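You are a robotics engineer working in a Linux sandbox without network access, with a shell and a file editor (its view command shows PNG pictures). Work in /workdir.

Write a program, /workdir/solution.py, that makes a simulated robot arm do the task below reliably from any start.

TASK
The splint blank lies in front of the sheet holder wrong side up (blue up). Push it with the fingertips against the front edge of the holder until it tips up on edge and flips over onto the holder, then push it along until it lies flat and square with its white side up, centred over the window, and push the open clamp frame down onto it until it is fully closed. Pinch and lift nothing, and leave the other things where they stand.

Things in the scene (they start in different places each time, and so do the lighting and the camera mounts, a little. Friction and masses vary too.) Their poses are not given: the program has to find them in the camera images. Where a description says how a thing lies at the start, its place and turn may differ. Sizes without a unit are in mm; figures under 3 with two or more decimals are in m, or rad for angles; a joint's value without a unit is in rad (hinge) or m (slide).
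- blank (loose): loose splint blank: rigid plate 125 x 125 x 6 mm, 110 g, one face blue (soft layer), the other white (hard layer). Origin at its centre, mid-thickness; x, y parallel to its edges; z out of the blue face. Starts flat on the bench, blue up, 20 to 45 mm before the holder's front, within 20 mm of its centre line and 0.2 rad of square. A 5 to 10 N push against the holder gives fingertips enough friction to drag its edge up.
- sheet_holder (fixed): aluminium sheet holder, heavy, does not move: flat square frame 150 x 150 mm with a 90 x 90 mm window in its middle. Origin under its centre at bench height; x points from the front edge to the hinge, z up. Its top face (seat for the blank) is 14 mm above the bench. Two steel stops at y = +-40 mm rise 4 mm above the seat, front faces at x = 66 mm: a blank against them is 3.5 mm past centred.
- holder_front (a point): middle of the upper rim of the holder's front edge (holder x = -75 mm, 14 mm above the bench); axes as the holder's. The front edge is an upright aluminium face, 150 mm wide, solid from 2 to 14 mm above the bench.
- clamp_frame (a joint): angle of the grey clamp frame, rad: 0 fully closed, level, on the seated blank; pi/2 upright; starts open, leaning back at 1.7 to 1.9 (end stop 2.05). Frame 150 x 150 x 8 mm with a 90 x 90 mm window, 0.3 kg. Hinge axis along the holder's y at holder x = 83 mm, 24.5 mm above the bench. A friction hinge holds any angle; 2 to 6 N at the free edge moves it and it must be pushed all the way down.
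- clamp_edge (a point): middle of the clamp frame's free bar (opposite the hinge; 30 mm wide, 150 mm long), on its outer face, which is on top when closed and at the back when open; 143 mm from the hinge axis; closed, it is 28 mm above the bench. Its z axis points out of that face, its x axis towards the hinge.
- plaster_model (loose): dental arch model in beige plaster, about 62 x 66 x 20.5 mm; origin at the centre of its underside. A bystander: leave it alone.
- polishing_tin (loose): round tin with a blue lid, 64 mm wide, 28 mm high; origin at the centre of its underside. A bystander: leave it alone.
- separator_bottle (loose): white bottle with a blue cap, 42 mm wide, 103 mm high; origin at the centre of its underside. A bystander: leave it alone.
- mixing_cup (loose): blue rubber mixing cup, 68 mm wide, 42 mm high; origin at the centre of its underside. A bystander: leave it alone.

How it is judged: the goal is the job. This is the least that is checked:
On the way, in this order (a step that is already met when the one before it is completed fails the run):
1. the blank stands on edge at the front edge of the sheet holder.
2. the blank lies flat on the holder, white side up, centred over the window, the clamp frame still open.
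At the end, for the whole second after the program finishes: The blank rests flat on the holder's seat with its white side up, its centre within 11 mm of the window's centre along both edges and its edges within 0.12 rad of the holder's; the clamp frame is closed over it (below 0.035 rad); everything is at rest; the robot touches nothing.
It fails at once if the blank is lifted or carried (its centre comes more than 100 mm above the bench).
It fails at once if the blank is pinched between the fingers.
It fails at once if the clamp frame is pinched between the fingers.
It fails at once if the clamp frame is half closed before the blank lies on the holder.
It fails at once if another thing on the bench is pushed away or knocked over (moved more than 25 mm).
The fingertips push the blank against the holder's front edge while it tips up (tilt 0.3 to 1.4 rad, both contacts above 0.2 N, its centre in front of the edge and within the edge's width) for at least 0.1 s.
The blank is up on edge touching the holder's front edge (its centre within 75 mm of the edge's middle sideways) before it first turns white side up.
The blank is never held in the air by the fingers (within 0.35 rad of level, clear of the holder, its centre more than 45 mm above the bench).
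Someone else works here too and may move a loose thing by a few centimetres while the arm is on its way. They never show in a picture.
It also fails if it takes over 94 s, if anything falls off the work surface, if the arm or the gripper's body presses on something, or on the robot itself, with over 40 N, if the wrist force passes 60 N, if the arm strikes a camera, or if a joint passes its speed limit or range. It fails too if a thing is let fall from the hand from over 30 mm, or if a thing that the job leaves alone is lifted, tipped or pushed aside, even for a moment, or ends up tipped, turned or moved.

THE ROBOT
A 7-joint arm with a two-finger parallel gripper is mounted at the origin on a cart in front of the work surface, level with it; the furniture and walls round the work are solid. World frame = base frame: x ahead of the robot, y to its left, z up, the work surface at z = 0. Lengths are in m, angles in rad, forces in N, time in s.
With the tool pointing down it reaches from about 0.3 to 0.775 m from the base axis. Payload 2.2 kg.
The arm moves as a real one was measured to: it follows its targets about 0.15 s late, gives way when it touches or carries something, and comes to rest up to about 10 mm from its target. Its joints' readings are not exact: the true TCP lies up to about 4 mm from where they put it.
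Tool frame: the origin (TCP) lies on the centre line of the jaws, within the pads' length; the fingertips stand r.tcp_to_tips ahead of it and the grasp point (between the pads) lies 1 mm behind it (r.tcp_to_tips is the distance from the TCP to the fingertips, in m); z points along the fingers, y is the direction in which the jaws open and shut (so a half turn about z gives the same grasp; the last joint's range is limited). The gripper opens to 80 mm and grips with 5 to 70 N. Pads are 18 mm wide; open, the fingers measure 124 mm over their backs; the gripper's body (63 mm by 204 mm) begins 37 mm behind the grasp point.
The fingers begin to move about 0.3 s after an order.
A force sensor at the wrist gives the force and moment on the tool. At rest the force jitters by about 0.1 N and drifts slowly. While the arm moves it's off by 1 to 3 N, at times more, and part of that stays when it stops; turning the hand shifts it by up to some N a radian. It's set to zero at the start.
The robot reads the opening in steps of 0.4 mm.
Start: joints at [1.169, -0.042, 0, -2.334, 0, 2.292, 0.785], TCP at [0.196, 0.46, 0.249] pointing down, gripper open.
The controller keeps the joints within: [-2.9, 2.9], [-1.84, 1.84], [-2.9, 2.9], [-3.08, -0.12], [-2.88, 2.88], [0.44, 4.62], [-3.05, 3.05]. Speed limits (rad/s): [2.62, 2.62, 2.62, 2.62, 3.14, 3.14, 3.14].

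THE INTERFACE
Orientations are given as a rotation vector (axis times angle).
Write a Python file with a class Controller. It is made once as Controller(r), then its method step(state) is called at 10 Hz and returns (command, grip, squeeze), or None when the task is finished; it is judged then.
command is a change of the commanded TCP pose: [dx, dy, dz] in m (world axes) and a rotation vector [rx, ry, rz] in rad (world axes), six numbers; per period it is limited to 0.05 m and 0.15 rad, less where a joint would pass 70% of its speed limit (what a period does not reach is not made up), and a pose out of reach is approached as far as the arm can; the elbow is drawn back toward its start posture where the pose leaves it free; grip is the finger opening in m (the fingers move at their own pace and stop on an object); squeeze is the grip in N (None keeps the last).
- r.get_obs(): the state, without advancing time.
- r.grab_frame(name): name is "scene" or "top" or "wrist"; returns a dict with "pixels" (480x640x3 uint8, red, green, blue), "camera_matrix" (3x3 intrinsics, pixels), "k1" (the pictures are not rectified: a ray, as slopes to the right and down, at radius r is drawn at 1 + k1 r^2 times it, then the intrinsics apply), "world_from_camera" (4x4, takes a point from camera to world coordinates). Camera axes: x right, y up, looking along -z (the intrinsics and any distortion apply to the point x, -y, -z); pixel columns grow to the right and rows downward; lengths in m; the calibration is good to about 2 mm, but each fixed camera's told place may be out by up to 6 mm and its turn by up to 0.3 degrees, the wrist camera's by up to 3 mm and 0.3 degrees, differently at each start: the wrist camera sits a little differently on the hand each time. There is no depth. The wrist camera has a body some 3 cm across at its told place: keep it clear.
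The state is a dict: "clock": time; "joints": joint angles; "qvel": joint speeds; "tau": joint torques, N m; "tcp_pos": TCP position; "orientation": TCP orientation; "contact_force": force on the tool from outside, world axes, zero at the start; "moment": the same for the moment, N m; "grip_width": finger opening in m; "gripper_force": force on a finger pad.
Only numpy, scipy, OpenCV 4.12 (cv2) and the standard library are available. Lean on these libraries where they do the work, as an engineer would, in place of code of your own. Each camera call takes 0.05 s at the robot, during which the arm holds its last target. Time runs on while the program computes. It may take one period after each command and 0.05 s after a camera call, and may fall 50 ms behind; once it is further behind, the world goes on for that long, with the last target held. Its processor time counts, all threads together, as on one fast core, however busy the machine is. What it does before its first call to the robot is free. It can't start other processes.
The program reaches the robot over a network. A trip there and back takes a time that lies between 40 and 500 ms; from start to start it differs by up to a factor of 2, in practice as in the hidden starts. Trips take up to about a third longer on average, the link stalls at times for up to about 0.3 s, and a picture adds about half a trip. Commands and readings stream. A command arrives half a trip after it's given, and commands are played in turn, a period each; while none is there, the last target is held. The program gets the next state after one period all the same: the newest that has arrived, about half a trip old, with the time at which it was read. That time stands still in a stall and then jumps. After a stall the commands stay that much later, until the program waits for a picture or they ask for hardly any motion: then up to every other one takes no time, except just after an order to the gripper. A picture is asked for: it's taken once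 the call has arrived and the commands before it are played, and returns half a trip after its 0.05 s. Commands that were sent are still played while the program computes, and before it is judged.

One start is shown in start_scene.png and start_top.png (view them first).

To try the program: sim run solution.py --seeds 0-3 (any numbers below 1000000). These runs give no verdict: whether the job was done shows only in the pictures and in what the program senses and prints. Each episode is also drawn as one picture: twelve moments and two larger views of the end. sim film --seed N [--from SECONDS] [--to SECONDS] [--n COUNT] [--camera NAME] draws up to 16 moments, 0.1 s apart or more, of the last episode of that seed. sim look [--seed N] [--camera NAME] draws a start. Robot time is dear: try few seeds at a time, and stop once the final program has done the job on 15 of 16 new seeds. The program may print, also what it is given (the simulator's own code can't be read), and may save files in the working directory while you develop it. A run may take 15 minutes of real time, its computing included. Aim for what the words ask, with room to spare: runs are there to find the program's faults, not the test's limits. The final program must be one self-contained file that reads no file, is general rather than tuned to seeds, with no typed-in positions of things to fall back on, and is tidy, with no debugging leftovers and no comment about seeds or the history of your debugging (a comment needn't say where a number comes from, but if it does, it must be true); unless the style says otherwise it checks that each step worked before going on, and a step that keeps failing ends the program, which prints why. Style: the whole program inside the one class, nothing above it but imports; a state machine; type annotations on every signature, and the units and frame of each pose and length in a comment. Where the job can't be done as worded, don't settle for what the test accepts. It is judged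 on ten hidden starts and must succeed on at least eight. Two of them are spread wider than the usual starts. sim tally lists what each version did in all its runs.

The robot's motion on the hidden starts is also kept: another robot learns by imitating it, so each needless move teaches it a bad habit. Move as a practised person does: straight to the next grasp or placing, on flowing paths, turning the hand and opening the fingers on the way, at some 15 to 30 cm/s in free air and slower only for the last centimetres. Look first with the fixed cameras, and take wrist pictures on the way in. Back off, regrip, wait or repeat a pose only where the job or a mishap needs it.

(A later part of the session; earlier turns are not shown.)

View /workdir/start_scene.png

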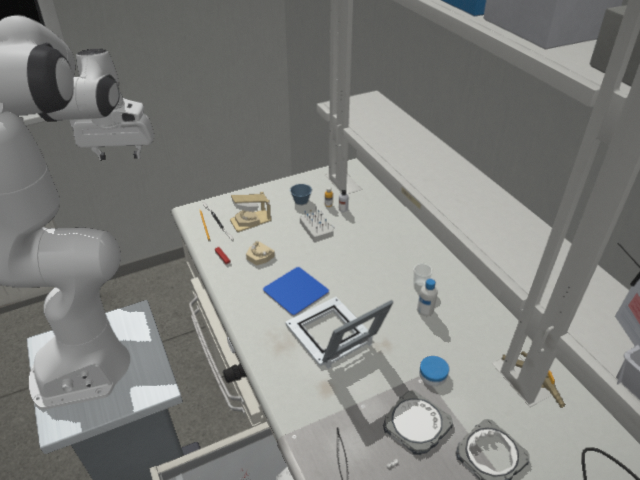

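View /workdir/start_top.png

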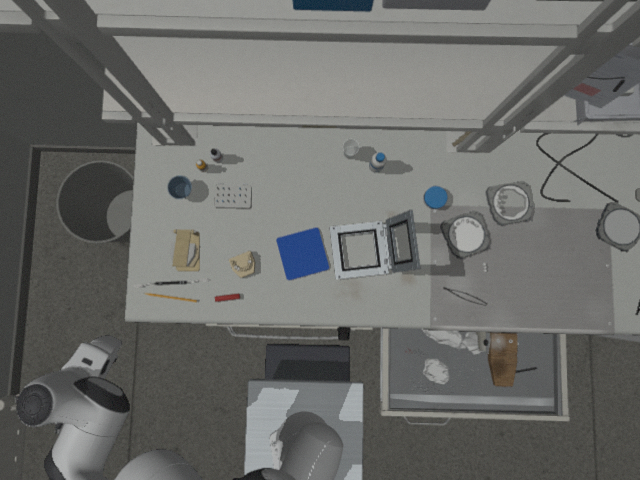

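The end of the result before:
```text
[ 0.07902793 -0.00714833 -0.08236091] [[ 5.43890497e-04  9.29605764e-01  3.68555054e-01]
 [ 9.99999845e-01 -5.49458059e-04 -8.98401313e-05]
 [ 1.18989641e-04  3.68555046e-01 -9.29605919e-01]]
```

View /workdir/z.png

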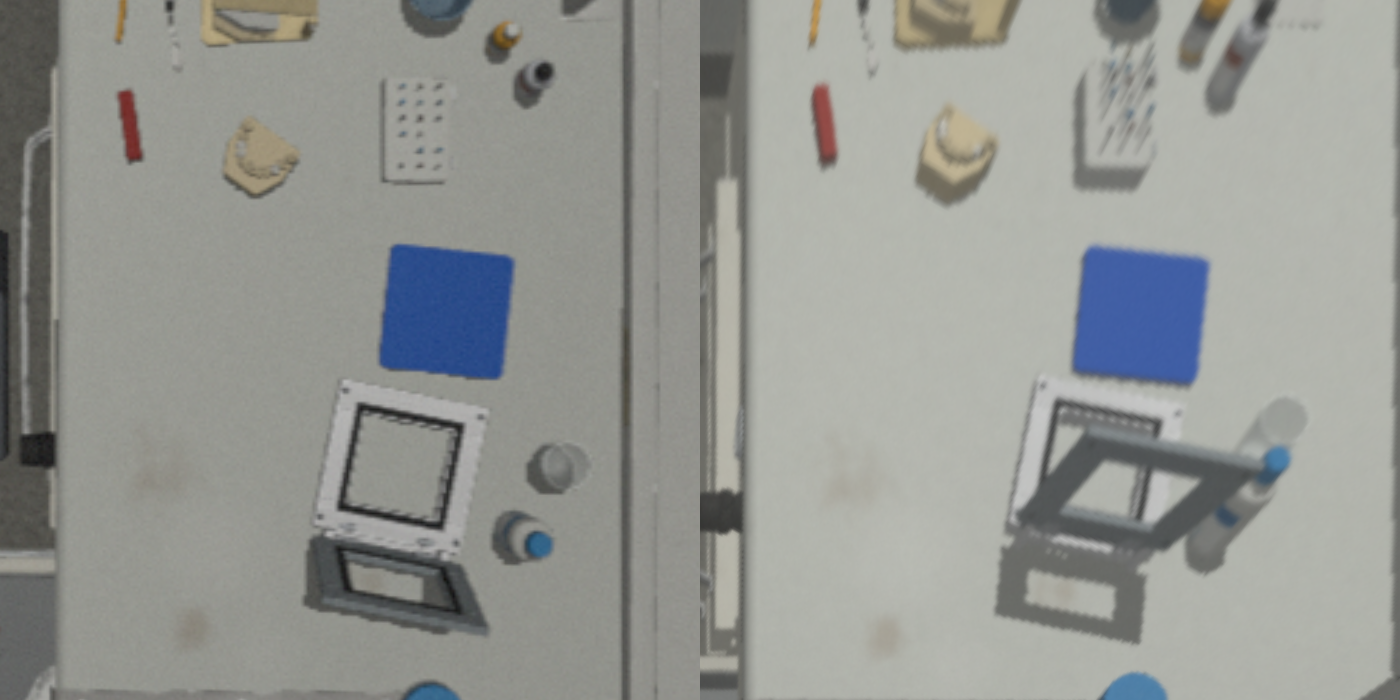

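```bash
cd /workdir; cat > exp1.py <<'E'
import numpy as np, cv2, pickle, os
from scipy.spatial.transform import Rotation as R
class Controller:
    def __init__(s,r):
        s.r=r; s.log=[]; s.pics=[]; s.tag=''
        o=r.get_obs(); s.c=o['tcp_pos'].copy(); s.R=R.from_rotvec(o['orientation']); s.st=o
        s.g=s.script(); s.w=0.08
    def pic(s,n):
        f=s.r.grab_frame(n); s.pics.append((n,s.tag,s.r.get_obs(),f))
    def move(s,p,yaw,T,ease=True):
        p0=s.c.copy(); R0=s.R; d=(R.from_euler('xz',[np.pi,yaw])*R0.inv()).as_rotvec(); n=int(T*10)
        for i in range(1,n+1):
            u=i/n
            if ease: u=u*u*(3-2*u)
            yield p0+(np.array(p)-p0)*u, R.from_rotvec(d*u)*R0
    def wait(s,T):
        for i in range(int(T*10)): yield s.c,s.R
    def script(s):
        s.pic('top')
        yaw=np.pi/2-0.09; ex=-np.array([np.cos(yaw),np.sin(yaw),0]); ez=np.array([0,0,1.])
        b=np.array([0.697,0.038,0]); p=b-ex*0.090
        s.tag='go'; s.w=0.06
        yield from s.move(p+ez*0.15,yaw,3.0); yield from s.wait(1); s.pic('wrist'); s.pic('top')
        s.tag='down'
        yield from s.move(p+ez*0.04,yaw,1.0); yield from s.wait(1); s.pic('wrist'); s.pic('scene')
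        s.tag='touch'
        while s.st['contact_force'][2]<8 and s.c[2]>-0.02: yield s.c-ez*0.0015,s.R
        yield from s.wait(1); s.pic('wrist')
        s.tag='up'
        while s.st['contact_force'][2]>3: yield s.c+ez*0.0007,s.R
        yield from s.wait(.5)
        s.tag='push'
        for i in range(60):
            if -s.st['contact_force']@ex>9: break
            yield s.c+ex*0.002,s.R
        yield from s.wait(1); s.pic('scene')
        s.tag='arc'
        t=s.st['tcp_pos']; piv=s.c+ex*0.115; 
        for th in np.arange(0.03,1.85,0.03):
            yield piv+0.115*(-ex*np.cos(th)+ez*np.sin(th)),s.R
        yield from s.wait(1); s.pic('wrist'); s.pic('scene');s.pic('top')
        yield from s.move(s.c-ex*.04+ez*0.03,yaw,1.0); yield from s.wait(1);s.pic('wrist')
    def step(s,st):
        s.st=st
        try: p,Q=next(s.g)
        except StopIteration:
            pickle.dump((s.log,s.pics),open('data/e1.pk','wb')); return None
        cmd=np.r_[p-s.c,(Q*s.R.inv()).as_rotvec()]; s.c=np.array(p); s.R=Q
        s.log.append((s.tag,st,s.c.copy(),Q.as_rotvec()))
        return cmd,s.w,None
E
sim run exp1.py --seeds 0; python3 -c "
import pickle,numpy as np
from scipy.spatial.transform import Rotation as R
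np.set_printoptions(precision=1,suppress=True,linewidth=200)
L,P=pickle.load(open('data/e1.pk','rb'))
for t,s,c,q in L: print(t,'%.2f'%s['clock'],c*1e3,s['tcp_pos']*1e3,(s['tcp_pos']-c)*1e3,s['contact_force'],(R.from_rotvec(s['orientation'])*R.from_rotvec(q).inv()).as_rotvec()*1e3,round(s['gripper_force'],1))
"
```

```text
seed 0: ran (28.88 s)
  peaks (forces smoothed over 0.04 s; joint_speed as a share of its limit): {'wrist_N': 13.07, 'joint_speed': 0.25}
seed 0 drawn, picture: /workdir/pics/film_2_0.png
1 run
go 0.00 [196.7 458.  248. ] [195.1 459.1 248.3] [-1.7  1.1  0.3] [0. 0. 0.] [-0.  0. -1.] 0.0
go 0.23 [201.6 454.8 247.1] [195.1 459.1 248.3] [-6.5  4.2  1.3] [ 0.2  0.1 -0.2] [-0. -0. -4.] 0.0
go 0.33 [209.3 449.8 245.6] [195.1 459.1 248.3] [-14.3   9.3   2.7] [-0.1  0.2  0.1] [-0.1  0.  -8.7] 0.0
go 0.42 [219.8 443.  243.5] [195.7 458.7 248.2] [-24.1  15.8   4.7] [-0.8  0.2  0.6] [ -0.2   0.2 -16.6] 0.0
go 0.53 [232.8 434.5 241. ] [198.9 456.6 247.5] [-33.9  22.    6.4] [-0.8  0.6 -1.1] [ -1.8   1.1 -29.9] 0.0
go 0.62 [248.1 424.6 238.1] [206.1 451.7 245.9] [-42.   27.1   7.8] [-1.6  0.9 -0.5] [ -5.    3.  -40.9] 0.0
go 0.72 [265.4 413.4 234.7] [215.9 445.2 244.1] [-49.5  31.8   9.3] [-1.4 -0.4  0. ] [ -8.8   5.4 -50.1] 0.0
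go 0.82 [284.5 400.9 231.1] [230.  435.4 241.6] [-54.5  34.4  10.5] [-1.5 -0.2  0.1] [-13.6   9.  -57.3] 0.0
go 0.93 [305.2 387.5 227.1] [244.9 424.8 239.3] [-60.3  37.4  12.2] [-0.6 -0.2 -1.4] [-16.7  12.3 -63.6] 0.0
go 1.02 [327.3 373.1 222.8] [261.5 413.1 236.9] [-65.8  39.9  14.1] [ 1.7  1.3 -0.2] [-16.2  13.9 -69. ] 0.0
go 1.12 [350.5 358.1 218.3] [279.9 400.  234.3] [-70.6  41.9  16. ] [-0.6  1.  -0.1] [-13.9  14.6 -73.7] 0.0
go 1.23 [374.6 342.4 213.7] [299.9 386.  231.1] [-74.7  43.6  17.4] [0.2 0.5 0. ] [-11.7  14.4 -77.4] 0.0
go 1.32 [399.4 326.3 208.9] [321.1 370.8 226.8] [-78.3  44.5  17.8] [-1.5  0.6 -0.5] [ -9.7  12.9 -80. ] 0.0
go 1.43 [424.6 309.9 204.1] [342.9 354.3 221.7] [-81.8  44.4  17.6] [-0.2 -0.4 -2.3] [ -8.4  10.2 -81.3] 0.0
go 1.52 [450.1 293.4 199.2] [365.9 337.6 217.4] [-84.2  44.3  18.2] [-1.4  1.1  0.3] [ -8.3   6.  -81.3] 0.0
go 1.62 [475.5 276.8 194.2] [390.1 320.8 213.6] [-85.4  44.   19.3] [-0.1  1.3  1.7] [-10.4   0.6 -79.7] 0.0
go 1.73 [500.8 260.4 189.4] [414.7 304.  209.5] [-86.1  43.6  20.1] [ 0.5  1.3 -0.5] [-12.6  -3.2 -78.4] 0.0
go 1.82 [525.6 244.3 184.6] [439.2 287.5 205.1] [-86.3  43.2  20.4] [-0.4  0.5  0.2] [-13.   -4.3 -77.5] 0.0
go 1.93 [549.7 228.6 180. ] [463.8 271.  200.4] [-85.8  42.4  20.5] [ 1.4  0.7 -0. ] [-13.1  -4.7 -76.4] 0.0
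go 2.02 [572.9 213.6 175.5] [488.6 254.9 195.7] [-84.2  41.3  20.2] [ 0.6  0.4 -0.7] [-12.4  -6.6 -74.8] 0.0
go 2.12 [594.9 199.2 171.2] [513.3 239.2 191. ] [-81.6  39.9  19.7] [-1.6  0.6  0.5] [-11.2 -10.7 -72.6] 0.0
go 2.23 [615.6 185.8 167.2] [537.9 223.6 186.1] [-77.7  37.8  18.9] [-1.4 -0.3  0.6] [-10.5 -17.1 -70.1] 0.0
go 2.33 [634.7 173.3 163.6] [562.1 208.2 181.4] [-72.7  34.8  17.8] [-0.1  1.6  0.8] [-10.7 -26.  -67.1] 0.0
go 2.42 [652.  162.1 160.2] [585.  193.5 176.6] [-67.1  31.4  16.4] [-0.2  0.2 -1.3] [-12.4 -33.9 -63.4] 0.0
go 2.52 [667.3 152.2 157.3] [605.6 180.3 172.2] [-61.7  28.1  14.9] [-2.  -0.6 -0.4] [-15.  -36.  -58.8] 0.0
go 2.62 [680.3 143.7 154.8] [624.6 168.4 168.3] [-55.7  24.6  13.5] [ 0.1 -0.6 -0.1] [-17.  -35.7 -53.6] 0.0
go 2.73 [690.8 136.9 152.8] [642.  157.5 164.7] [-48.8  20.6  12. ] [ 0.5  1.  -1.9] [-18.6 -34.5 -47.9] 0.0
go 2.83 [698.6 131.9 151.3] [657.5 147.7 161.4] [-41.1  15.9  10.2] [-0.6  0.7  0. ] [-19.7 -32.9 -42. ] 0.0
go 2.92 [703.4 128.7 150.3] [671.  139.6 158.4] [-32.4  10.9   8.1] [ 1.1 -0.4 -0.3] [-19.5 -30.8 -36. ] 0.0
go 3.02 [705.1 127.6 150. ] [682.3 133.3 155.7] [-22.8   5.6   5.7] [-0.5 -1.2  1.4] [-17.9 -28.4 -29.6] 0.0
go 3.12 [705.1 127.6 150. ] [691.2 128.9 153.6] [-13.9   1.2   3.6] [-0.2  0.2 -0.5] [-15.3 -25.9 -24. ] 0.0
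go 3.23 [705.1 127.6 150. ] [697.4 126.4 151.9] [-7.7 -1.2  1.9] [-0.3 -1.   0. ] [-11.8 -23.4 -20.3] 0.0
go 3.33 [705.1 127.6 150. ] [700.9 126.  150.9] [-4.2 -1.6  0.9] [ 0.1 -0.7 -0.4] [ -7.7 -20.9 -18.5] 0.0
go 3.42 [705.1 127.6 150. ] [702.1 127.1 150.6] [-3.  -0.5  0.6] [-0.8 -0.   0. ] [ -3.4 -18.8 -17.8] 0.0
go 3.52 [705.1 127.6 150. ] [702.2 128.4 150.9] [-2.9  0.8  0.9] [-0.4  0.3 -0.4] [  0.6 -17.4 -17. ] 0.0
go 3.62 [705.1 127.6 150. ] [702.3 129.1 151. ] [-2.8  1.5  1. ] [-0.9  0.2 -0.3] [  4.1 -16.6 -16.9] 0.0
go 3.73 [705.1 127.6 150. ] [702.3 129.2 150.9] [-2.8  1.6  0.9] [-1.2  0.  -0.2] [  6.4 -16.  -16.7] 0.0
go 3.83 [705.1 127.6 150. ] [702.4 129.1 150.8] [-2.7  1.5  0.8] [-0.9 -0.  -0.1] [  7.4 -15.5 -15.3] 0.0
go 3.92 [705.1 127.6 150. ] [702.4 129.1 150.6] [-2.7  1.4  0.6] [-0.9  0.1 -0.3] [  8.  -15.2 -13.4] 0.0
go 4.03 [705.1 127.6 150. ] [702.5 129.1 150.6] [-2.6  1.5  0.6] [-0.9  0.2 -0.1] [  8.4 -15.  -11.3] 0.0
down 4.12 [705.1 127.6 146.9] [702.5 129.2 150.5] [-2.6  1.5  3.6] [-0.8 -0.  -0. ] [  8.7 -14.9  -9.3] 0.0
down 4.54 [705.1 127.6 138.6] [702.7 129.1 150.4] [-2.4  1.4 11.9] [-0.9  0.2 -0.1] [  9.9 -14.5  -5.1] 0.0
down 4.64 [705.1 127.6 126.2] [702.7 129.1 150.4] [-2.4  1.5 24.1] [-0.4  0.   0.1] [  9.9 -14.4  -4.8] 0.0
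down 4.74 [705.1 127.6 111.3] [702.3 129.3 149. ] [-2.8  1.6 37.7] [-0.6 -0.2  1. ] [  9.7 -12.4  -3.6] 0.0
down 4.83 [705.1 127.6  95. ] [700.9 129.1 143.6] [-4.2  1.5 48.6] [-0.5 -0.   0.6] [ 8.8 -4.9 -2.7] 0.0
down 4.94 [705.1 127.6  78.7] [697.7 128.3 131.4] [-7.4  0.7 52.6] [0.3 0.2 1.6] [ 6.2 11.6 -2.1] 0.0
down 5.04 [705.1 127.6  63.8] [695.9 127.8 116.8] [-9.1  0.2 53. ] [-1.1 -0.7 -0.4] [ 4.4 20.5 -1.7] 0.0
down 5.14 [705.1 127.6  51.4] [695.1 127.5 100.1] [-10.   -0.1  48.7] [-3.  -0.8 -2.5] [ 3.2 23.2 -1.1] 0.0
down 5.24 [705.1 127.6  43.1] [694.4 127.4  83. ] [-10.7  -0.2  39.9] [-0.4 -1.4  0.3] [ 2.3 24.  -0.3] 0.0
down 5.34 [705.1 127.6  40. ] [694.2 127.3  67.4] [-10.9  -0.3  27.4] [-0.8 -0.  -0.1] [ 1.5 23.7  0.7] 0.0
down 5.44 [705.1 127.6  40. ] [694.5 127.3  54.6] [-10.6  -0.3  14.6] [-1.3  0.2 -0.1] [ 1.1 22.9  1.7] 0.0
down 5.54 [705.1 127.6  40. ] [695.2 127.4  45.5] [-9.9 -0.3  5.5] [-0.9  0.2 -0.1] [ 1.  21.8  2.8] 0.0
down 5.64 [705.1 127.6  40. ] [696.3 127.5  41.2] [-8.8 -0.1  1.2] [-1.2  0.1 -0.8] [ 1.2 20.4  4. ] 0.0
down 5.74 [705.1 127.6  40. ] [697.5 127.7  41.2] [-7.6  0.   1.2] [-0.5 -0.2  0.4] [ 1.8 18.4  5. ] 0.0
down 5.84 [705.1 127.6  40. ] [698.7 127.9  42.4] [-6.4  0.3  2.4] [-0.2 -0.2 -0.1] [ 2.8 15.6  6. ] 0.0
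down 5.94 [705.1 127.6  40. ] [699.  127.9  42.6] [-6.1  0.3  2.6] [-0.7  0.2 -0.1] [ 3.1 15.1  6.7] 0.0
down 6.04 [705.1 127.6  40. ] [699.  127.9  42.6] [-6.1  0.3  2.6] [-0.6  0.   0. ] [ 3.1 15.2  7. ] 0.0
down 6.14 [705.1 127.6  40. ] [698.9 127.9  42.5] [-6.1  0.3  2.5] [-0.8  0.2 -0. ] [ 3.1 15.3  7.1] 0.0
down 6.24 [705.1 127.6  40. ] [698.9 127.9  42.5] [-6.2  0.3  2.5] [-1.   0.5 -0.2] [ 3.1 15.4  7.2] 0.0
down 6.34 [705.1 127.6  40. ] [698.9 128.   42.4] [-6.2  0.3  2.4] [-0.7  0.1 -0.2] [ 3.  15.6  7.2] 0.0
touch 6.44 [705.1 127.6  38.5] [698.9 127.9  42.4] [-6.2  0.3  3.9] [-0.9  0.3 -0.2] [ 3.  15.7  7.2] 0.0
touch 6.86 [705.1 127.6  37. ] [698.8 127.9  42.3] [-6.3  0.2  5.3] [-1.1  0.1 -0.1] [ 3.1 15.9  7.1] 0.0
touch 6.96 [705.1 127.6  35.5] [698.8 127.9  42.3] [-6.3  0.3  6.8] [-0.9  0.2 -0.1] [ 3.1 15.9  7.1] 0.0
touch 7.06 [705.1 127.6  34. ] [698.7 128.   42.1] [-6.3  0.3  8.1] [-0.7  0.2  0.2] [ 3.  16.2  7.2] 0.0
touch 7.16 [705.1 127.6  32.5] [698.3 127.9  41.2] [-6.7  0.3  8.7] [-0.6  0.8  0.8] [ 2.8 17.5  7.3] 0.0
touch 7.26 [705.1 127.6  31. ] [697.7 127.8  39.5] [-7.4  0.1  8.5] [-0.9  0.4 -0.2] [ 2.3 19.7  7.2] 0.0
touch 7.36 [705.1 127.6  29.5] [697.3 127.6  37.8] [-7.8 -0.   8.3] [-0.5 -0.1  0.1] [ 2.1 20.6  7.2] 0.0
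touch 7.46 [705.1 127.6  28. ] [697.1 127.6  36.3] [-8.  -0.1  8.3] [-1.   0.4  0.2] [ 2.  20.7  7.3] 0.0
touch 7.56 [705.1 127.6  26.5] [697.  127.6  34.8] [-8.1 -0.   8.3] [-0.4  0.2 -0.1] [ 1.9 20.8  7.3] 0.0
touch 7.66 [705.1 127.6  25. ] [697.  127.6  33.5] [-8.1 -0.   8.5] [-0.8  0.2 -0. ] [ 1.9 20.7  7.3] 0.0
touch 7.76 [705.1 127.6  23.5] [697.  127.6  32. ] [-8.1 -0.   8.5] [-0.8  0.5  0.2] [ 1.8 20.8  7.3] 0.0
touch 7.86 [705.1 127.6  22. ] [697.  127.6  30.5] [-8.1 -0.1  8.5] [-0.6  0.1  0.4] [ 1.7 20.8  7.3] 0.0
touch 7.96 [705.1 127.6  20.5] [697.  127.6  29. ] [-8.1 -0.   8.5] [-0.9  0.2  0. ] [ 1.7 20.9  7.3] 0.0
touch 8.06 [705.1 127.6  19. ] [697.  127.6  27.5] [-8.1 -0.1  8.5] [-0.6  0.3 -0.3] [ 1.6 20.9  7.3] 0.0
touch 8.16 [705.1 127.6  17.5] [697.  127.6  26. ] [-8.1 -0.1  8.5] [-1.   0.   0.1] [ 1.5 20.9  7.3] 0.0
touch 8.26 [705.1 127.6  16. ] [697.  127.6  24.5] [-8.1 -0.1  8.5] [-0.2 -0.1  0.1] [ 1.4 21.   7.3] 0.0
touch 8.36 [705.1 127.6  14.5] [697.  127.6  23. ] [-8.1 -0.1  8.5] [-1.  -0.7  0.2] [ 1.4 21.   7.3] 0.0
touch 8.46 [705.1 127.6  13. ] [697.  127.5  21.6] [-8.1 -0.1  8.6] [-1.   0.2  0.3] [ 1.3 21.   7.3] 0.0
touch 8.56 [705.1 127.6  11.5] [697.  127.6  20.1] [-8.1 -0.1  8.6] [-0.6 -0.   0.2] [ 1.3 21.   7.3] 0.0
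touch 8.66 [705.1 127.6  10. ] [697.  127.5  18.6] [-8.1 -0.1  8.6] [-0.8 -0.5 -0.5] [ 1.2 21.1  7.3] 0.0
touch 8.76 [705.1 127.6   8.5] [697.  127.5  17.1] [-8.1 -0.1  8.6] [-0.1  0.5  0.2] [ 1.1 21.1  7.3] 0.0
touch 8.86 [705.1 127.6   7. ] [697.  127.5  15.6] [-8.1 -0.1  8.6] [-1.   0.1 -0.6] [ 1.  21.1  7.3] 0.0
touch 8.96 [705.1 127.6   5.5] [697.  127.5  14.1] [-8.1 -0.1  8.6] [-0.8 -0.3  0.1] [ 1.  21.2  7.4] 0.0
touch 9.06 [705.1 127.6   4. ] [697.  127.5  12.7] [-8.1 -0.1  8.7] [-1.2 -0.1  0.1] [ 0.9 21.2  7.3] 0.0
touch 9.16 [705.1 127.6   2.5] [697.1 127.6  11.8] [-8.  -0.1  9.3] [-2.2 -0.1  2.5] [ 0.8 20.9  7.1] 0.9
touch 9.26 [705.1 127.6   1. ] [697.1 127.6  11.8] [-7.9 -0.1 10.8] [-3.2 -0.3  3.5] [ 0.6 20.9  6.9] 1.7
touch 9.36 [705.1 127.6  -0.5] [697.1 127.5  11.7] [-8.  -0.1 12.2] [-3.3 -0.1  4.7] [ 0.5 21.   6.8] 2.3
touch 9.45 [705.1 127.6  -2. ] [697.1 127.6  11.6] [-8.  -0.1 13.6] [-3.4 -0.3  5.8] [ 0.4 21.   6.7] 2.9
touch 9.56 [705.1 127.6  -3.5] [697.1 127.5  11.6] [-8.  -0.1 15.1] [-3.6 -0.1  7.4] [ 0.2 21.1  6.7] 3.6
touch 9.66 [705.1 127.6  -3.5] [697.  127.5  11.5] [-8.1 -0.1 15. ] [-4.1 -0.6  8.1] [ 0.1 21.2  6.7] 4.0
touch 9.76 [705.1 127.6  -3.5] [697.  127.5  11.5] [-8.1 -0.1 15. ] [-4.7 -0.7  9.7] [-0.1 21.2  6.6] 4.8
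touch 9.86 [705.1 127.6  -3.5] [697.  127.5  11.4] [-8.1 -0.1 14.9] [-5.5 -0.6 10.6] [-0.2 21.2  6.5] 5.4
touch 9.96 [705.1 127.6  -3.5] [697.  127.6  11.4] [-8.1 -0.1 14.9] [-5.  -0.7 10.8] [-0.4 21.2  6.5] 5.3
touch 10.06 [705.1 127.6  -3.5] [697.  127.5  11.4] [-8.1 -0.1 14.9] [-4.7 -0.3 10.8] [-0.4 21.2  6.5] 5.3
touch 10.16 [705.1 127.6  -3.5] [697.  127.5  11.4] [-8.1 -0.1 14.9] [-5.1 -0.5 10.8] [-0.4 21.2  6.4] 5.3
touch 10.26 [705.1 127.6  -3.5] [697.  127.5  11.4] [-8.1 -0.1 14.9] [-5.3 -0.5 10.9] [-0.4 21.2  6.4] 5.4
touch 10.36 [705.1 127.6  -3.5] [697.  127.5  11.4] [-8.1 -0.1 14.9] [-5.1 -0.7 10.9] [-0.4 21.2  6.4] 5.4
touch 10.46 [705.1 127.6  -3.5] [697.  127.5  11.4] [-8.1 -0.1 14.9] [-5.2 -0.7 11.1] [-0.4 21.2  6.4] 5.4
touch 10.56 [705.1 127.6  -3.5] [697.  127.5  11.4] [-8.1 -0.1 14.9] [-5.4 -0.5 11.1] [-0.5 21.2  6.4] 5.4
up 10.66 [705.1 127.6  -2.8] [697.  127.5  11.4] [-8.1 -0.1 14.2] [-5.  -0.8 10.9] [-0.4 21.2  6.4] 5.4
up 10.95 [705.1 127.6  -2.1] [697.  127.6  11.4] [-8.1 -0.1 13.5] [-5.3 -0.6 11. ] [-0.5 21.2  6.4] 5.4
up 11.05 [705.1 127.6  -1.4] [697.  127.6  11.4] [-8.1 -0.1 12.8] [-5.4 -0.6 10.9] [-0.5 21.2  6.4] 5.4
up 11.15 [705.1 127.6  -0.7] [697.  127.6  11.5] [-8.  -0.1 12.2] [-5.6 -0.6 10.4] [-0.4 21.1  6.3] 5.3
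up 11.25 [705.1 127.6  -0. ] [697.1 127.6  11.5] [-8.  -0.1 11.5] [-5.8 -0.8 10.4] [-0.4 21.1  6.3] 5.2
up 11.35 [705.1 127.6   0.7] [697.1 127.6  11.5] [-8.  -0.1 10.8] [-6.  -0.7 10.2] [-0.4 21.   6.1] 5.1
up 11.45 [705.1 127.6   1.4] [697.1 127.6  11.5] [-8.  -0.1 10.1] [-6.4 -0.7 10. ] [-0.4 21.   6. ] 5.0
up 11.55 [705.1 127.6   2.1] [697.1 127.6  11.5] [-8.  -0.1  9.4] [-6.2 -0.5 10. ] [-0.4 21.   6. ] 4.9
up 11.65 [705.1 127.6   2.8] [697.1 127.6  11.5] [-8.  -0.1  8.7] [-6.6 -0.6  9.9] [-0.3 21.   5.9] 4.8
up 11.75 [705.1 127.6   3.5] [697.1 127.6  11.5] [-7.9 -0.   8. ] [-6.7 -1.1  9.6] [-0.3 20.9  5.8] 4.7
up 11.85 [705.1 127.6   4.2] [697.2 127.6  11.5] [-7.9 -0.   7.3] [-7.1 -1.   9.4] [-0.3 20.9  5.7] 4.6
up 11.95 [705.1 127.6   4.9] [697.2 127.6  11.6] [-7.9 -0.   6.7] [-7.  -1.   8.8] [-0.2 20.9  5.6] 4.5
up 12.05 [705.1 127.6   5.6] [697.2 127.6  11.6] [-7.9 -0.   6. ] [-7.5 -0.9  8.8] [-0.2 20.8  5.5] 4.4
up 12.15 [705.1 127.6   6.3] [697.2 127.6  11.6] [-7.9 -0.   5.3] [-7.4 -1.   8.6] [-0.2 20.8  5.4] 4.3
up 12.24 [705.1 127.6   7. ] [697.2 127.6  11.6] [-7.9  0.   4.6] [-7.6 -0.9  8.2] [-0.1 20.7  5.3] 4.2
up 12.35 [705.1 127.6   7.7] [697.3 127.6  11.6] [-7.8 -0.   3.9] [-7.6 -1.1  8.1] [-0.1 20.7  5.2] 4.0
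up 12.45 [705.1 127.6   8.4] [697.3 127.6  11.7] [-7.8 -0.   3.3] [-8.  -1.1  8.1] [-0.  20.7  5.1] 3.9
up 12.55 [705.1 127.6   9.1] [697.3 127.6  11.7] [-7.8  0.   2.6] [-7.9 -1.1  7.6] [-0.  20.6  5.1] 3.7
up 12.65 [705.1 127.6   9.8] [697.3 127.7  11.7] [-7.8  0.   1.9] [-8.  -1.   7.4] [ 0.1 20.6  5. ] 3.6
up 12.75 [705.1 127.6  10.5] [697.3 127.7  11.7] [-7.7  0.   1.2] [-8.1 -1.1  6.9] [ 0.1 20.5  4.9] 3.3
up 12.85 [705.1 127.6  11.2] [697.4 127.7  11.8] [-7.7  0.   0.6] [-8.2 -1.1  6.5] [ 0.2 20.5  4.9] 3.2
up 12.94 [705.1 127.6  11.9] [697.4 127.7  11.8] [-7.7  0.  -0.1] [-5.4 -0.7  4.4] [ 0.2 20.4  4.9] 2.1
up 13.05 [705.1 127.6  11.9] [698.3 127.8  12.6] [-6.8  0.2  0.7] [-0.8 -0.2  0.2] [ 0.5 18.5  5. ] 0.0
up 13.14 [705.1 127.6  11.9] [699.1 127.9  13.3] [-6.   0.2  1.4] [-0.5 -0.1  0.3] [ 1.  16.7  5. ] 0.0
up 13.25 [705.1 127.6  11.9] [699.5 127.9  13.7] [-5.6  0.2  1.8] [-0.7  0.1  0.2] [ 1.2 15.8  4.9] 0.0
up 13.35 [705.1 127.6  11.9] [699.5 127.9  13.7] [-5.6  0.2  1.8] [-0.8  0.   0.2] [ 1.3 15.7  4.9] 0.0
up 13.45 [705.1 127.6  11.9] [699.5 127.9  13.7] [-5.6  0.3  1.8] [-1.   0.2  0.2] [ 1.3 15.8  5. ] 0.0
push 13.55 [704.9 125.6  11.9] [699.5 127.9  13.7] [-5.4  2.3  1.8] [-0.8  0.1 -0. ] [ 1.3 15.7  5.1] 0.0
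push 13.64 [704.7 123.7  11.9] [699.5 127.9  13.7] [-5.2  4.3  1.8] [-0.7 -0.1 -0.2] [ 1.3 15.7  5.1] 0.0
push 13.75 [704.5 121.7  11.9] [699.5 127.8  13.7] [-5.   6.2  1.8] [-1.2  0.3  0.1] [ 1.2 15.7  5. ] 0.0
push 13.85 [704.4 119.7  11.9] [699.7 126.8  13.7] [-4.7  7.1  1.8] [-1.1  0.3  0.1] [ 0.9 15.7  3.9] 0.0
push 13.95 [704.2 117.7  11.9] [700.1 124.6  13.7] [-4.1  7.   1.8] [-1.7  0.2  0.3] [ 0.5 15.6  1.4] 0.0
push 14.05 [704.  115.7  11.9] [700.5 122.2  13.7] [-3.5  6.5  1.8] [-1.2  0.6  0. ] [ 0.1 15.5 -1.5] 0.0
push 14.15 [703.8 113.7  11.9] [700.9 120.1  13.7] [-3.   6.4  1.8] [-0.9  0.9  0. ] [-0.2 15.5 -4.1] 0.0
push 14.24 [703.7 111.7  11.9] [701.1 118.5  13.7] [-2.5  6.8  1.8] [-0.8  0.2  0. ] [-0.5 15.4 -6.1] 0.0
push 14.35 [703.5 109.7  11.9] [701.5 116.6  13.7] [-2.   6.9  1.8] [-0.7  0.1  0.1] [-0.8 15.4 -8.3] 0.0
push 14.45 [703.3 107.7  11.9] [701.7 114.8  13.6] [-1.6  7.   1.7] [-0.8  0.2 -0.2] [ -1.2  15.6 -10.5] 0.0
push 14.54 [703.1 105.7  11.9] [701.7 112.9  13.4] [-1.4  7.2  1.5] [-0.6 -0.   0.1] [ -1.6  16.1 -12.6] 0.0
push 14.65 [702.9 103.7  11.9] [701.6 110.8  13. ] [-1.3  7.   1.1] [-0.9 -0.1  0.1] [ -2.1  17.  -15.2] 0.0
push 14.75 [702.8 101.7  11.9] [701.6 108.9  12.7] [-1.1  7.1  0.8] [-0.8  0.2  0.4] [ -2.5  17.6 -17.4] 0.2
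push 14.85 [702.6  99.7  11.9] [701.8 107.3  12.7] [-0.8  7.6  0.8] [-0.9  0.5  0.4] [ -2.6  17.7 -19.2] 0.2
push 14.95 [702.4  97.8  11.9] [701.8 105.7  12.4] [-0.6  7.9  0.5] [-0.9  0.5  0.3] [ -2.6  18.1 -20.2] 0.2
push 15.05 [702.2  95.8  11.9] [701.9 103.7  12.1] [-0.3  8.   0.2] [-0.9  0.3  1. ] [ -2.6  18.2 -20.6] 0.3
push 15.15 [702.   93.8  11.9] [702.  101.7  11.8] [-0.1  7.9 -0.1] [-1.4  1.   0.5] [ -2.6  18.1 -20.9] 0.3
push 15.25 [701.9  91.8  11.9] [702.2 100.2  11.7] [ 0.3  8.4 -0.2] [-0.9  1.6  1.4] [ -2.1  17.6 -20.3] 0.6
push 15.35 [701.7  89.8  11.9] [702.4  99.1  11.6] [ 0.7  9.3 -0.3] [-1.2  1.7  1.8] [ -1.6  17.  -19.2] 0.9
push 15.45 [701.5  87.8  11.9] [702.6  98.2  11.6] [ 1.1 10.4 -0.3] [-1.1  2.9  2.4] [ -1.   16.4 -18. ] 1.1
push 15.55 [701.3  85.8  11.9] [702.9  96.9  11.5] [ 1.6 11.1 -0.4] [-1.5  2.3  2.2] [ -0.6  15.7 -17.1] 1.3
push 15.65 [701.1  83.8  11.9] [703.2  95.3  11.5] [ 2.  11.5 -0.4] [-0.6  2.4  2.4] [ -0.2  14.9 -16.3] 1.3
push 15.75 [701.   81.8  11.9] [703.4  93.4  11.5] [ 2.5 11.5 -0.4] [-0.3  2.8  2.4] [  0.   14.1 -16. ] 1.3
push 15.85 [700.8  79.8  11.9] [703.5  91.2  11.4] [ 2.8 11.4 -0.5] [-0.7  3.1  2.5] [  0.1  13.4 -15.9] 1.3
push 15.95 [700.6  77.8  11.9] [703.6  89.1  11.4] [ 3.  11.2 -0.5] [-0.6  3.3  2.3] [  0.2  13.  -15.9] 1.3
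push 16.05 [700.4  75.8  11.9] [703.8  88.3  11.4] [ 3.3 12.4 -0.5] [0.2 4.6 2.1] [  2.   11.8 -16.9] 2.3
push 16.15 [700.2  73.9  11.9] [703.9  88.   11.4] [ 3.7 14.2 -0.5] [0.9 5.9 1.8] [  3.5  11.  -17.9] 2.9
push 16.25 [700.1  71.9  11.9] [704.1  87.8  11.4] [ 4.  16.  -0.5] [1.2 7.  1.9] [  5.   10.1 -18.9] 3.5
push 16.35 [699.9  69.9  11.9] [704.2  87.6  11.5] [ 4.4 17.7 -0.4] [1.4 8.4 1.9] [  6.8   8.9 -20. ] 4.2
push 16.40 [699.7  67.9  11.9] [704.3  87.5  11.5] [ 4.6 19.6 -0.4] [1.  8.8 1.9] [  7.7   8.2 -20.5] 4.5
push 16.55 [699.7  67.9  11.9] [704.6  87.1  11.6] [ 4.9 19.2 -0.3] [ 1.6 11.2  1.7] [ 10.6   6.  -22.3] 5.5
push 16.65 [699.7  67.9  11.9] [704.8  86.9  11.7] [ 5.1 19.  -0.2] [ 2.  12.2  1.8] [ 12.5   4.5 -23.4] 6.1
push 16.75 [699.7  67.9  11.9] [705.   86.7  11.7] [ 5.3 18.8 -0.2] [ 2.  13.1  1.7] [ 14.4   3.1 -24.5] 6.5
push 16.85 [699.7  67.9  11.9] [705.   86.7  11.7] [ 5.3 18.8 -0.2] [ 2.2 12.9  1.6] [ 15.7   2.7 -25.1] 6.4
push 16.95 [699.7  67.9  11.9] [705.   86.7  11.8] [ 5.3 18.8 -0.1] [ 2.4 12.6  1.6] [ 16.1   2.5 -25.2] 6.4
push 17.05 [699.7  67.9  11.9] [705.1  86.7  11.8] [ 5.4 18.8 -0.1] [ 2.3 12.5  1.5] [ 16.1   2.5 -25.3] 6.4
push 17.15 [699.7  67.9  11.9] [705.1  86.7  11.8] [ 5.4 18.8 -0.1] [ 2.  12.3  1.4] [ 16.1   2.5 -25.3] 6.4
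push 17.25 [699.7  67.9  11.9] [705.   86.7  11.8] [ 5.3 18.8 -0.1] [ 1.9 12.8  1.5] [ 16.1   2.5 -25.3] 6.4
push 17.35 [699.7  67.9  11.9] [705.   86.7  11.7] [ 5.3 18.8 -0.2] [ 2.4 12.6  1.4] [ 16.1   2.5 -25.3] 6.4
push 17.45 [699.7  67.9  11.9] [705.   86.7  11.8] [ 5.3 18.8 -0.1] [ 2.2 12.7  1.8] [ 16.2   2.5 -25.3] 6.4
arc 17.55 [699.7  67.8  15.3] [705.   86.7  11.7] [ 5.4 18.9 -3.6] [ 2.5 12.7  1.4] [ 16.2   2.5 -25.3] 6.4
arc 17.82 [699.7  67.7  18.8] [705.   86.7  11.8] [ 5.4 19.  -7. ] [ 2.1 12.5  1.7] [ 16.3   2.5 -25.4] 6.4
arc 17.92 [699.7  67.4  22.2] [705.1  86.7  11.8] [  5.4  19.3 -10.4] [ 2.6 12.6  0. ] [ 16.4   2.3 -25.3] 6.3
arc 18.02 [699.6  67.1  25.7] [705.4  86.6  12.4] [  5.8  19.5 -13.2] [ 1.8 12.6 -1. ] [ 16.5   1.1 -25.6] 6.2
arc 18.12 [699.6  66.6  29.1] [706.2  86.3  14.8] [  6.6  19.7 -14.3] [ 2.5 12.3 -0.6] [ 16.9  -1.7 -26. ] 6.1
arc 18.22 [699.5  66.   32.5] [707.2  85.8  18.8] [  7.7  19.8 -13.7] [ 1.9 10.9  0. ] [ 17.4  -5.9 -26.8] 6.0
arc 18.32 [699.5  65.4  35.9] [708.   85.3  23.2] [  8.5  19.9 -12.7] [ 2.6 11.8  0.8] [ 18.  -10.  -27.7] 5.9
arc 18.42 [699.4  64.6  39.2] [708.3  84.7  27.2] [  8.9  20.1 -12. ] [ 1.9 11.8  1.3] [ 18.4 -13.2 -28.5] 5.9
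arc 18.52 [699.3  63.7  42.6] [708.5  84.2  30.8] [  9.2  20.4 -11.8] [ 2.  11.4  1. ] [ 18.7 -16.  -29.3] 5.8
arc 18.61 [699.2  62.8  45.9] [708.7  83.5  34. ] [  9.5  20.8 -11.9] [ 2.  11.9  1.3] [ 19.1 -18.5 -30.2] 5.8
arc 18.72 [699.1  61.7  49.2] [709.1  82.7  37.8] [ 10.   21.  -11.4] [ 2.5 11.5  1.9] [ 19.5 -21.6 -31.1] 5.8
arc 18.82 [699.   60.5  52.4] [709.5  81.8  41.3] [ 10.4  21.3 -11.1] [ 2.2 12.6  2.2] [ 19.9 -24.7 -31.6] 5.8
arc 18.92 [698.9  59.3  55.6] [709.8  80.8  44.9] [ 10.9  21.5 -10.7] [ 2.8 11.4  2.3] [ 20.2 -27.7 -31.7] 5.8
arc 19.02 [698.8  57.9  58.8] [710.1  79.7  48.5] [ 11.3  21.8 -10.3] [ 2.3 10.6  2.3] [ 20.5 -30.6 -31.8] 5.8
arc 19.12 [698.7  56.5  61.9] [710.1  78.6  52. ] [11.5 22.1 -9.9] [ 1.9 10.9  3.7] [ 20.7 -31.9 -31.8] 5.8
arc 19.22 [698.5  54.9  65. ] [710.1  77.3  55.6] [11.5 22.4 -9.4] [ 1.7 11.3  4. ] [ 20.7 -32.1 -31.6] 5.8
arc 19.32 [698.4  53.3  68. ] [710.   75.9  59.3] [11.6 22.6 -8.8] [ 2.  10.8  3.4] [ 20.7 -32.1 -31.6] 5.9
arc 19.42 [698.2  51.6  71. ] [709.8  74.4  62.8] [11.6 22.8 -8.2] [ 2.1 11.   4. ] [ 20.7 -31.8 -31.5] 5.9
arc 19.52 [698.1  49.8  74. ] [709.6  72.8  66.4] [11.5 23.1 -7.6] [ 2.1 10.8  5. ] [ 20.7 -31.5 -31.4] 6.0
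arc 19.62 [697.9  47.9  76.8] [709.4  71.2  69.8] [11.5 23.3 -7. ] [ 2.1 11.3  4.8] [ 20.7 -31.1 -31.3] 6.0
arc 19.72 [697.7  45.9  79.7] [709.1  69.4  73.2] [11.4 23.5 -6.5] [ 1.2 10.7  5.6] [ 20.6 -30.6 -31.2] 6.1
arc 19.82 [697.5  43.8  82.4] [708.8  67.5  76.5] [11.3 23.6 -5.9] [ 1.2 10.3  6.1] [ 20.5 -30.  -31. ] 6.1
arc 19.92 [697.3  41.7  85.1] [708.5  65.5  79.8] [11.1 23.8 -5.3] [ 1.3 10.2  6.2] [ 20.5 -29.4 -30.9] 6.1
arc 20.01 [697.1  39.5  87.7] [708.2  63.5  82.7] [11.  24.1 -5. ] [ 1.2 10.7  6. ] [ 20.4 -28.8 -30.8] 6.2
arc 20.12 [696.9  37.1  90.3] [707.7  61.1  86.1] [10.8 24.  -4.2] [ 1.2 10.1  7. ] [ 20.3 -28.  -30.6] 6.2
arc 20.22 [696.7  34.8  92.8] [707.3  58.8  89.2] [10.6 24.1 -3.6] [ 0.2 10.1  7.6] [ 20.2 -27.3 -30.4] 6.2
arc 20.32 [696.5  32.3  95.2] [706.9  56.4  92.2] [10.4 24.1 -3. ] [ 1.  10.2  7.6] [ 20.1 -26.5 -30.2] 6.2
arc 20.42 [696.3  29.8  97.5] [706.5  53.9  95.1] [10.2 24.1 -2.4] [ 0.6 10.1  8. ] [ 20.  -25.8 -30.1] 6.3
arc 20.52 [696.   27.2  99.8] [706.   51.3  98. ] [10.  24.1 -1.8] [-0.3  9.4  8.5] [ 20.  -25.  -29.9] 6.3
arc 20.62 [695.8  24.5 102. ] [705.6  48.6 100.7] [ 9.8 24.1 -1.3] [0.5 9.5 8.3] [ 19.9 -24.2 -29.6] 6.3
arc 20.72 [695.5  21.8 104.1] [705.1  45.8 103.4] [ 9.6 24.  -0.7] [-0.4  8.9  8.3] [ 19.8 -23.3 -29.4] 6.3
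arc 20.82 [695.3  19.  106.1] [704.6  42.9 106. ] [ 9.3 23.9 -0.1] [-0.7  8.9  9. ] [ 19.7 -22.5 -29.2] 6.4
arc 20.92 [695.   16.2 108. ] [704.1  39.9 108.5] [ 9.1 23.8  0.4] [-1.2  8.5  9. ] [ 19.6 -21.6 -28.9] 6.4
arc 21.02 [694.8  13.3 109.9] [703.6  36.9 110.9] [ 8.8 23.6  1. ] [-1.2  8.7 10.1] [ 19.5 -20.8 -28.7] 6.4
arc 21.12 [694.5  10.3 111.7] [703.1  33.8 113.2] [ 8.6 23.4  1.5] [-0.5  8.6 10. ] [ 19.4 -19.9 -28.4] 6.4
arc 21.22 [694.2   7.3 113.3] [702.5  30.5 115.4] [ 8.3 23.2  2.1] [-0.3  7.3 11. ] [ 19.3 -19.  -28.1] 6.4
arc 21.32 [694.    4.3 114.9] [702.   27.3 117.5] [ 8.  23.   2.6] [-1.8  8.  10.2] [ 19.3 -18.1 -27.9] 6.4
arc 21.42 [693.7   1.2 116.4] [701.4  23.9 119.5] [ 7.7 22.7  3.1] [-1.8  7.8 11.4] [ 19.2 -17.2 -27.6] 6.4
arc 21.52 [693.4  -2.  117.8] [700.8  20.5 121.3] [ 7.4 22.5  3.5] [-2.4  6.7 11.2] [ 19.1 -16.2 -27.2] 6.4
arc 21.61 [693.1  -5.2 119.1] [700.3  17.3 122.9] [ 7.2 22.5  3.8] [-2.2  7.  11.1] [ 19.  -15.4 -26.9] 6.4
arc 21.71 [692.8  -8.4 120.3] [699.7  13.8 124.6] [ 6.9 22.1  4.3] [-2.7  5.9 11.2] [ 19.  -14.5 -26.6] 6.3
arc 21.82 [692.5 -11.6 121.4] [699.    9.9 126.2] [ 6.5 21.5  4.8] [-1.9  5.9 11.6] [ 18.9 -13.5 -26.3] 6.2
arc 21.92 [692.2 -14.9 122.4] [698.3   6.1 127.6] [ 6.1 21.   5.2] [-3.1  5.6 13. ] [ 18.7 -12.3 -25.9] 6.3
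arc 22.02 [691.9 -18.2 123.3] [697.7   2.3 128.9] [ 5.7 20.6  5.6] [-3.2  5.2 11.8] [ 18.3 -11.1 -25.6] 6.3
arc 22.12 [691.6 -21.6 124.1] [697.   -1.5 130.1] [ 5.4 20.1  6. ] [-3.2  4.1 12. ] [ 17.7 -10.1 -25.3] 6.2
arc 22.22 [691.3 -24.9 124.8] [696.3  -5.3 131.1] [ 5.  19.6  6.3] [-3.7  3.9 12.1] [ 17.1  -9.  -25. ] 6.2
arc 22.32 [691.  -28.3 125.4] [695.6  -9.2 132. ] [ 4.6 19.1  6.6] [-3.8  4.5 12.7] [ 16.5  -8.  -24.6] 6.1
arc 22.42 [690.7 -31.7 125.9] [695.  -13.1 132.8] [ 4.3 18.6  6.9] [-4.7  3.4 12. ] [ 15.9  -7.1 -24.2] 6.1
arc 22.52 [690.4 -35.1 126.3] [694.3 -17.1 133.4] [ 3.9 18.   7.1] [-4.6  3.8 12.5] [ 15.3  -6.2 -23.9] 6.0
arc 22.62 [690.1 -38.6 126.6] [693.8 -21.1 134. ] [ 3.7 17.4  7.4] [-5.6  2.2 12.5] [ 14.7  -5.7 -23.5] 5.9
arc 22.72 [689.8 -42.  126.8] [693.4 -25.2 134.4] [ 3.6 16.8  7.6] [-4.7  1.9 12.3] [ 14.1  -5.5 -23.2] 5.7
arc 22.82 [689.5 -45.4 126.9] [693.  -29.3 134.7] [ 3.5 16.1  7.8] [-4.   2.3 11.4] [ 13.4  -5.5 -22.8] 5.6
arc 22.92 [689.2 -48.9 126.9] [692.7 -33.3 134.8] [ 3.5 15.5  8. ] [-4.6  1.4 12.4] [ 12.8  -5.5 -22.3] 5.5
arc 23.02 [688.9 -52.3 126.8] [692.4 -37.2 134.9] [ 3.6 15.1  8.2] [-5.   1.8 11.8] [ 12.4  -5.6 -22.1] 5.4
arc 23.12 [688.5 -55.7 126.5] [692.2 -40.5 134.9] [ 3.6 15.2  8.4] [-4.4  1.5 11.5] [ 12.3  -5.6 -21.8] 5.4
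arc 23.22 [688.2 -59.1 126.2] [691.9 -44.2 134.8] [ 3.6 15.   8.6] [-4.1  1.  11. ] [ 11.8  -5.4 -21.5] 5.1
arc 23.32 [687.9 -62.5 125.8] [691.4 -48.3 134.6] [ 3.4 14.2  8.8] [-3.2  0.3  9.7] [ 11.1  -4.9 -21.2] 4.5
arc 23.41 [687.6 -65.9 125.3] [690.7 -52.2 134.2] [ 3.1 13.7  8.9] [-2.2 -0.4  8.5] [ 10.7  -4.  -20.9] 3.8
arc 23.52 [687.3 -69.3 124.6] [689.8 -56.5 133.6] [ 2.5 12.8  8.9] [-1.3  0.4  6.1] [ 10.4  -2.6 -20.4] 2.9
arc 23.62 [687.  -72.7 123.9] [688.8 -60.1 132.9] [ 1.8 12.6  9. ] [-0.3 -0.8  5. ] [ 10.3  -1.  -19.9] 2.3
arc 23.72 [686.7 -76.  123.1] [687.8 -63.4 132. ] [ 1.1 12.6  9. ] [-0.8 -0.6  4.7] [ 10.3   0.9 -19.6] 1.9
arc 23.82 [686.7 -76.  123.1] [686.6 -66.6 131.1] [-0.1  9.4  8.1] [ 0.5 -0.8  2.7] [ 10.4   2.9 -19.5] 1.3
arc 23.92 [686.7 -76.  123.1] [685.3 -69.6 129.6] [-1.4  6.4  6.5] [-0.4 -1.3  2.2] [ 10.7   5.9 -19.5] 1.3
arc 24.02 [686.7 -76.  123.1] [684.4 -72.6 128.2] [-2.3  3.4  5.1] [-1.3 -0.2  1.1] [ 10.9   8.1 -19.6] 0.7
arc 24.06 [686.7 -76.  123.1] [684.1 -73.5 127.6] [-2.6  2.5  4.5] [-1.2 -0.6  0.8] [ 11.    9.  -19.7] 0.7
arc 24.06 [686.7 -76.  123.1] [684.1 -73.5 127.6] [-2.6  2.5  4.5] [-1.2 -0.6  0.8] [ 11.    9.  -19.7] 0.7
arc 24.32 [686.7 -76.  123.1] [683.5 -74.  125.7] [-3.2  2.   2.7] [-0.7  0.1  0.1] [ 11.2  11.7 -19.6] 0.0
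arc 24.42 [686.7 -76.  123.1] [683.4 -74.  125.6] [-3.3  2.1  2.5] [-0.7  0.1  0.3] [ 11.3  11.9 -19.7] 0.0
arc 24.52 [686.7 -76.  123.1] [683.4 -74.  125.6] [-3.3  2.   2.5] [-0.8  0.   0.4] [ 11.3  11.9 -19.7] 0.0
arc 24.62 [686.7 -76.  123.1] [683.4 -74.  125.6] [-3.3  2.   2.5] [-0.6  0.5  0.2] [ 11.3  11.9 -19.7] 0.0
arc 24.72 [686.7 -76.  123.1] [683.4 -74.  125.6] [-3.3  2.   2.5] [-0.8  0.2 -0. ] [ 11.3  11.9 -19.7] 0.0
arc 24.82 [686.8 -74.9 123.9] [683.4 -74.  125.6] [-3.4  0.9  1.7] [-0.9  0.2  0.1] [ 11.3  11.9 -19.6] 0.0
arc 25.44 [687.1 -71.9 126.2] [683.4 -74.  125.6] [-3.7 -2.1 -0.6] [-0.7  0.2  0.1] [ 11.2  11.9 -19.6] 0.0
arc 25.54 [687.5 -67.4 129.5] [683.4 -73.9 125.6] [-4.1 -6.5 -3.9] [-0.6  0.1  0.1] [ 11.3  11.9 -19.6] 0.0
arc 25.64 [688.  -62.  133.6] [683.5 -73.4 125.6] [ -4.5 -11.4  -8. ] [-0.9  0.1 -0.1] [ 11.8  11.8 -18.9] 0.0
arc 25.74 [688.5 -56.1 138.1] [683.8 -71.1 125.6] [ -4.8 -15.  -12.5] [-1.   0.2  0.6] [ 13.9  11.6 -16.2] 0.0
arc 25.84 [689.  -50.2 142.5] [685.1 -67.  126.5] [ -4.  -16.8 -16. ] [-0.8 -0.5  0.3] [ 16.3   9.2 -10.9] 0.0
arc 25.94 [689.5 -44.8 146.6] [687.4 -61.6 129. ] [ -2.1 -16.9 -17.6] [-0.4 -0.2 -0.2] [17.7  4.  -3.3] 0.0
arc 26.04 [689.9 -40.3 149.9] [689.7 -55.5 132.9] [ -0.3 -15.2 -17. ] [-1.2 -1.1 -0.1] [18.3 -2.4  3.5] 0.0
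arc 26.14 [690.2 -37.3 152.2] [691.5 -49.3 137.7] [  1.3 -12.  -14.5] [ 0.1 -0.1 -1. ] [18.5 -9.2  6.5] 0.0
arc 26.24 [690.3 -36.2 153.1] [693.2 -43.6 142.2] [  2.8  -7.4 -10.8] [-1.4  0.1  0.8] [ 18.7 -15.5   7.5] 0.0
arc 26.34 [690.3 -36.2 153.1] [693.8 -38.9 145.8] [ 3.5 -2.7 -7.3] [-0.6 -0.3  0.2] [ 18.9 -17.7   7.8] 0.0
arc 26.44 [690.3 -36.2 153.1] [693.9 -35.8 148.2] [ 3.6  0.4 -4.8] [-0.6 -0.1  0.3] [ 18.7 -17.9   7.6] 0.0
arc 26.54 [690.3 -36.2 153.1] [693.9 -34.4 149.3] [ 3.6  1.7 -3.7] [-0.6  0.7  0.3] [ 18.5 -17.5   7.2] 0.0
arc 26.64 [690.3 -36.2 153.1] [693.8 -34.4 149.4] [ 3.5  1.8 -3.7] [-0.7  0.2 -0.1] [ 18.5 -17.    6.9] 0.0
arc 26.74 [690.3 -36.2 153.1] [693.7 -34.4 149.4] [ 3.4  1.8 -3.7] [-0.9  0.3  0. ] [ 18.5 -16.7   6.8] 0.0
arc 26.84 [690.3 -36.2 153.1] [693.7 -34.4 149.4] [ 3.4  1.8 -3.7] [-1.   0.2  0.2] [ 18.5 -16.7   6.7] 0.0
arc 26.92 [690.3 -36.2 153.1] [693.7 -34.4 149.4] [ 3.4  1.8 -3.7] [-0.8  0.1 -0. ] [ 18.5 -16.7   6.7] 0.0
arc 26.92 [690.3 -36.2 153.1] [693.7 -34.4 149.4] [ 3.4  1.8 -3.7] [-0.8  0.1 -0. ] [ 18.5 -16.7   6.7] 0.0
arc 27.14 [690.3 -36.2 153.1] [693.7 -34.4 149.4] [ 3.4  1.8 -3.7] [-0.8 -0.1 -0.2] [ 18.5 -16.6   6.7] 0.0
arc 27.24 [690.3 -36.2 153.1] [693.7 -34.4 149.4] [ 3.4  1.8 -3.7] [-0.9  0.3  0.1] [ 18.5 -16.6   6.7] 0.0
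```

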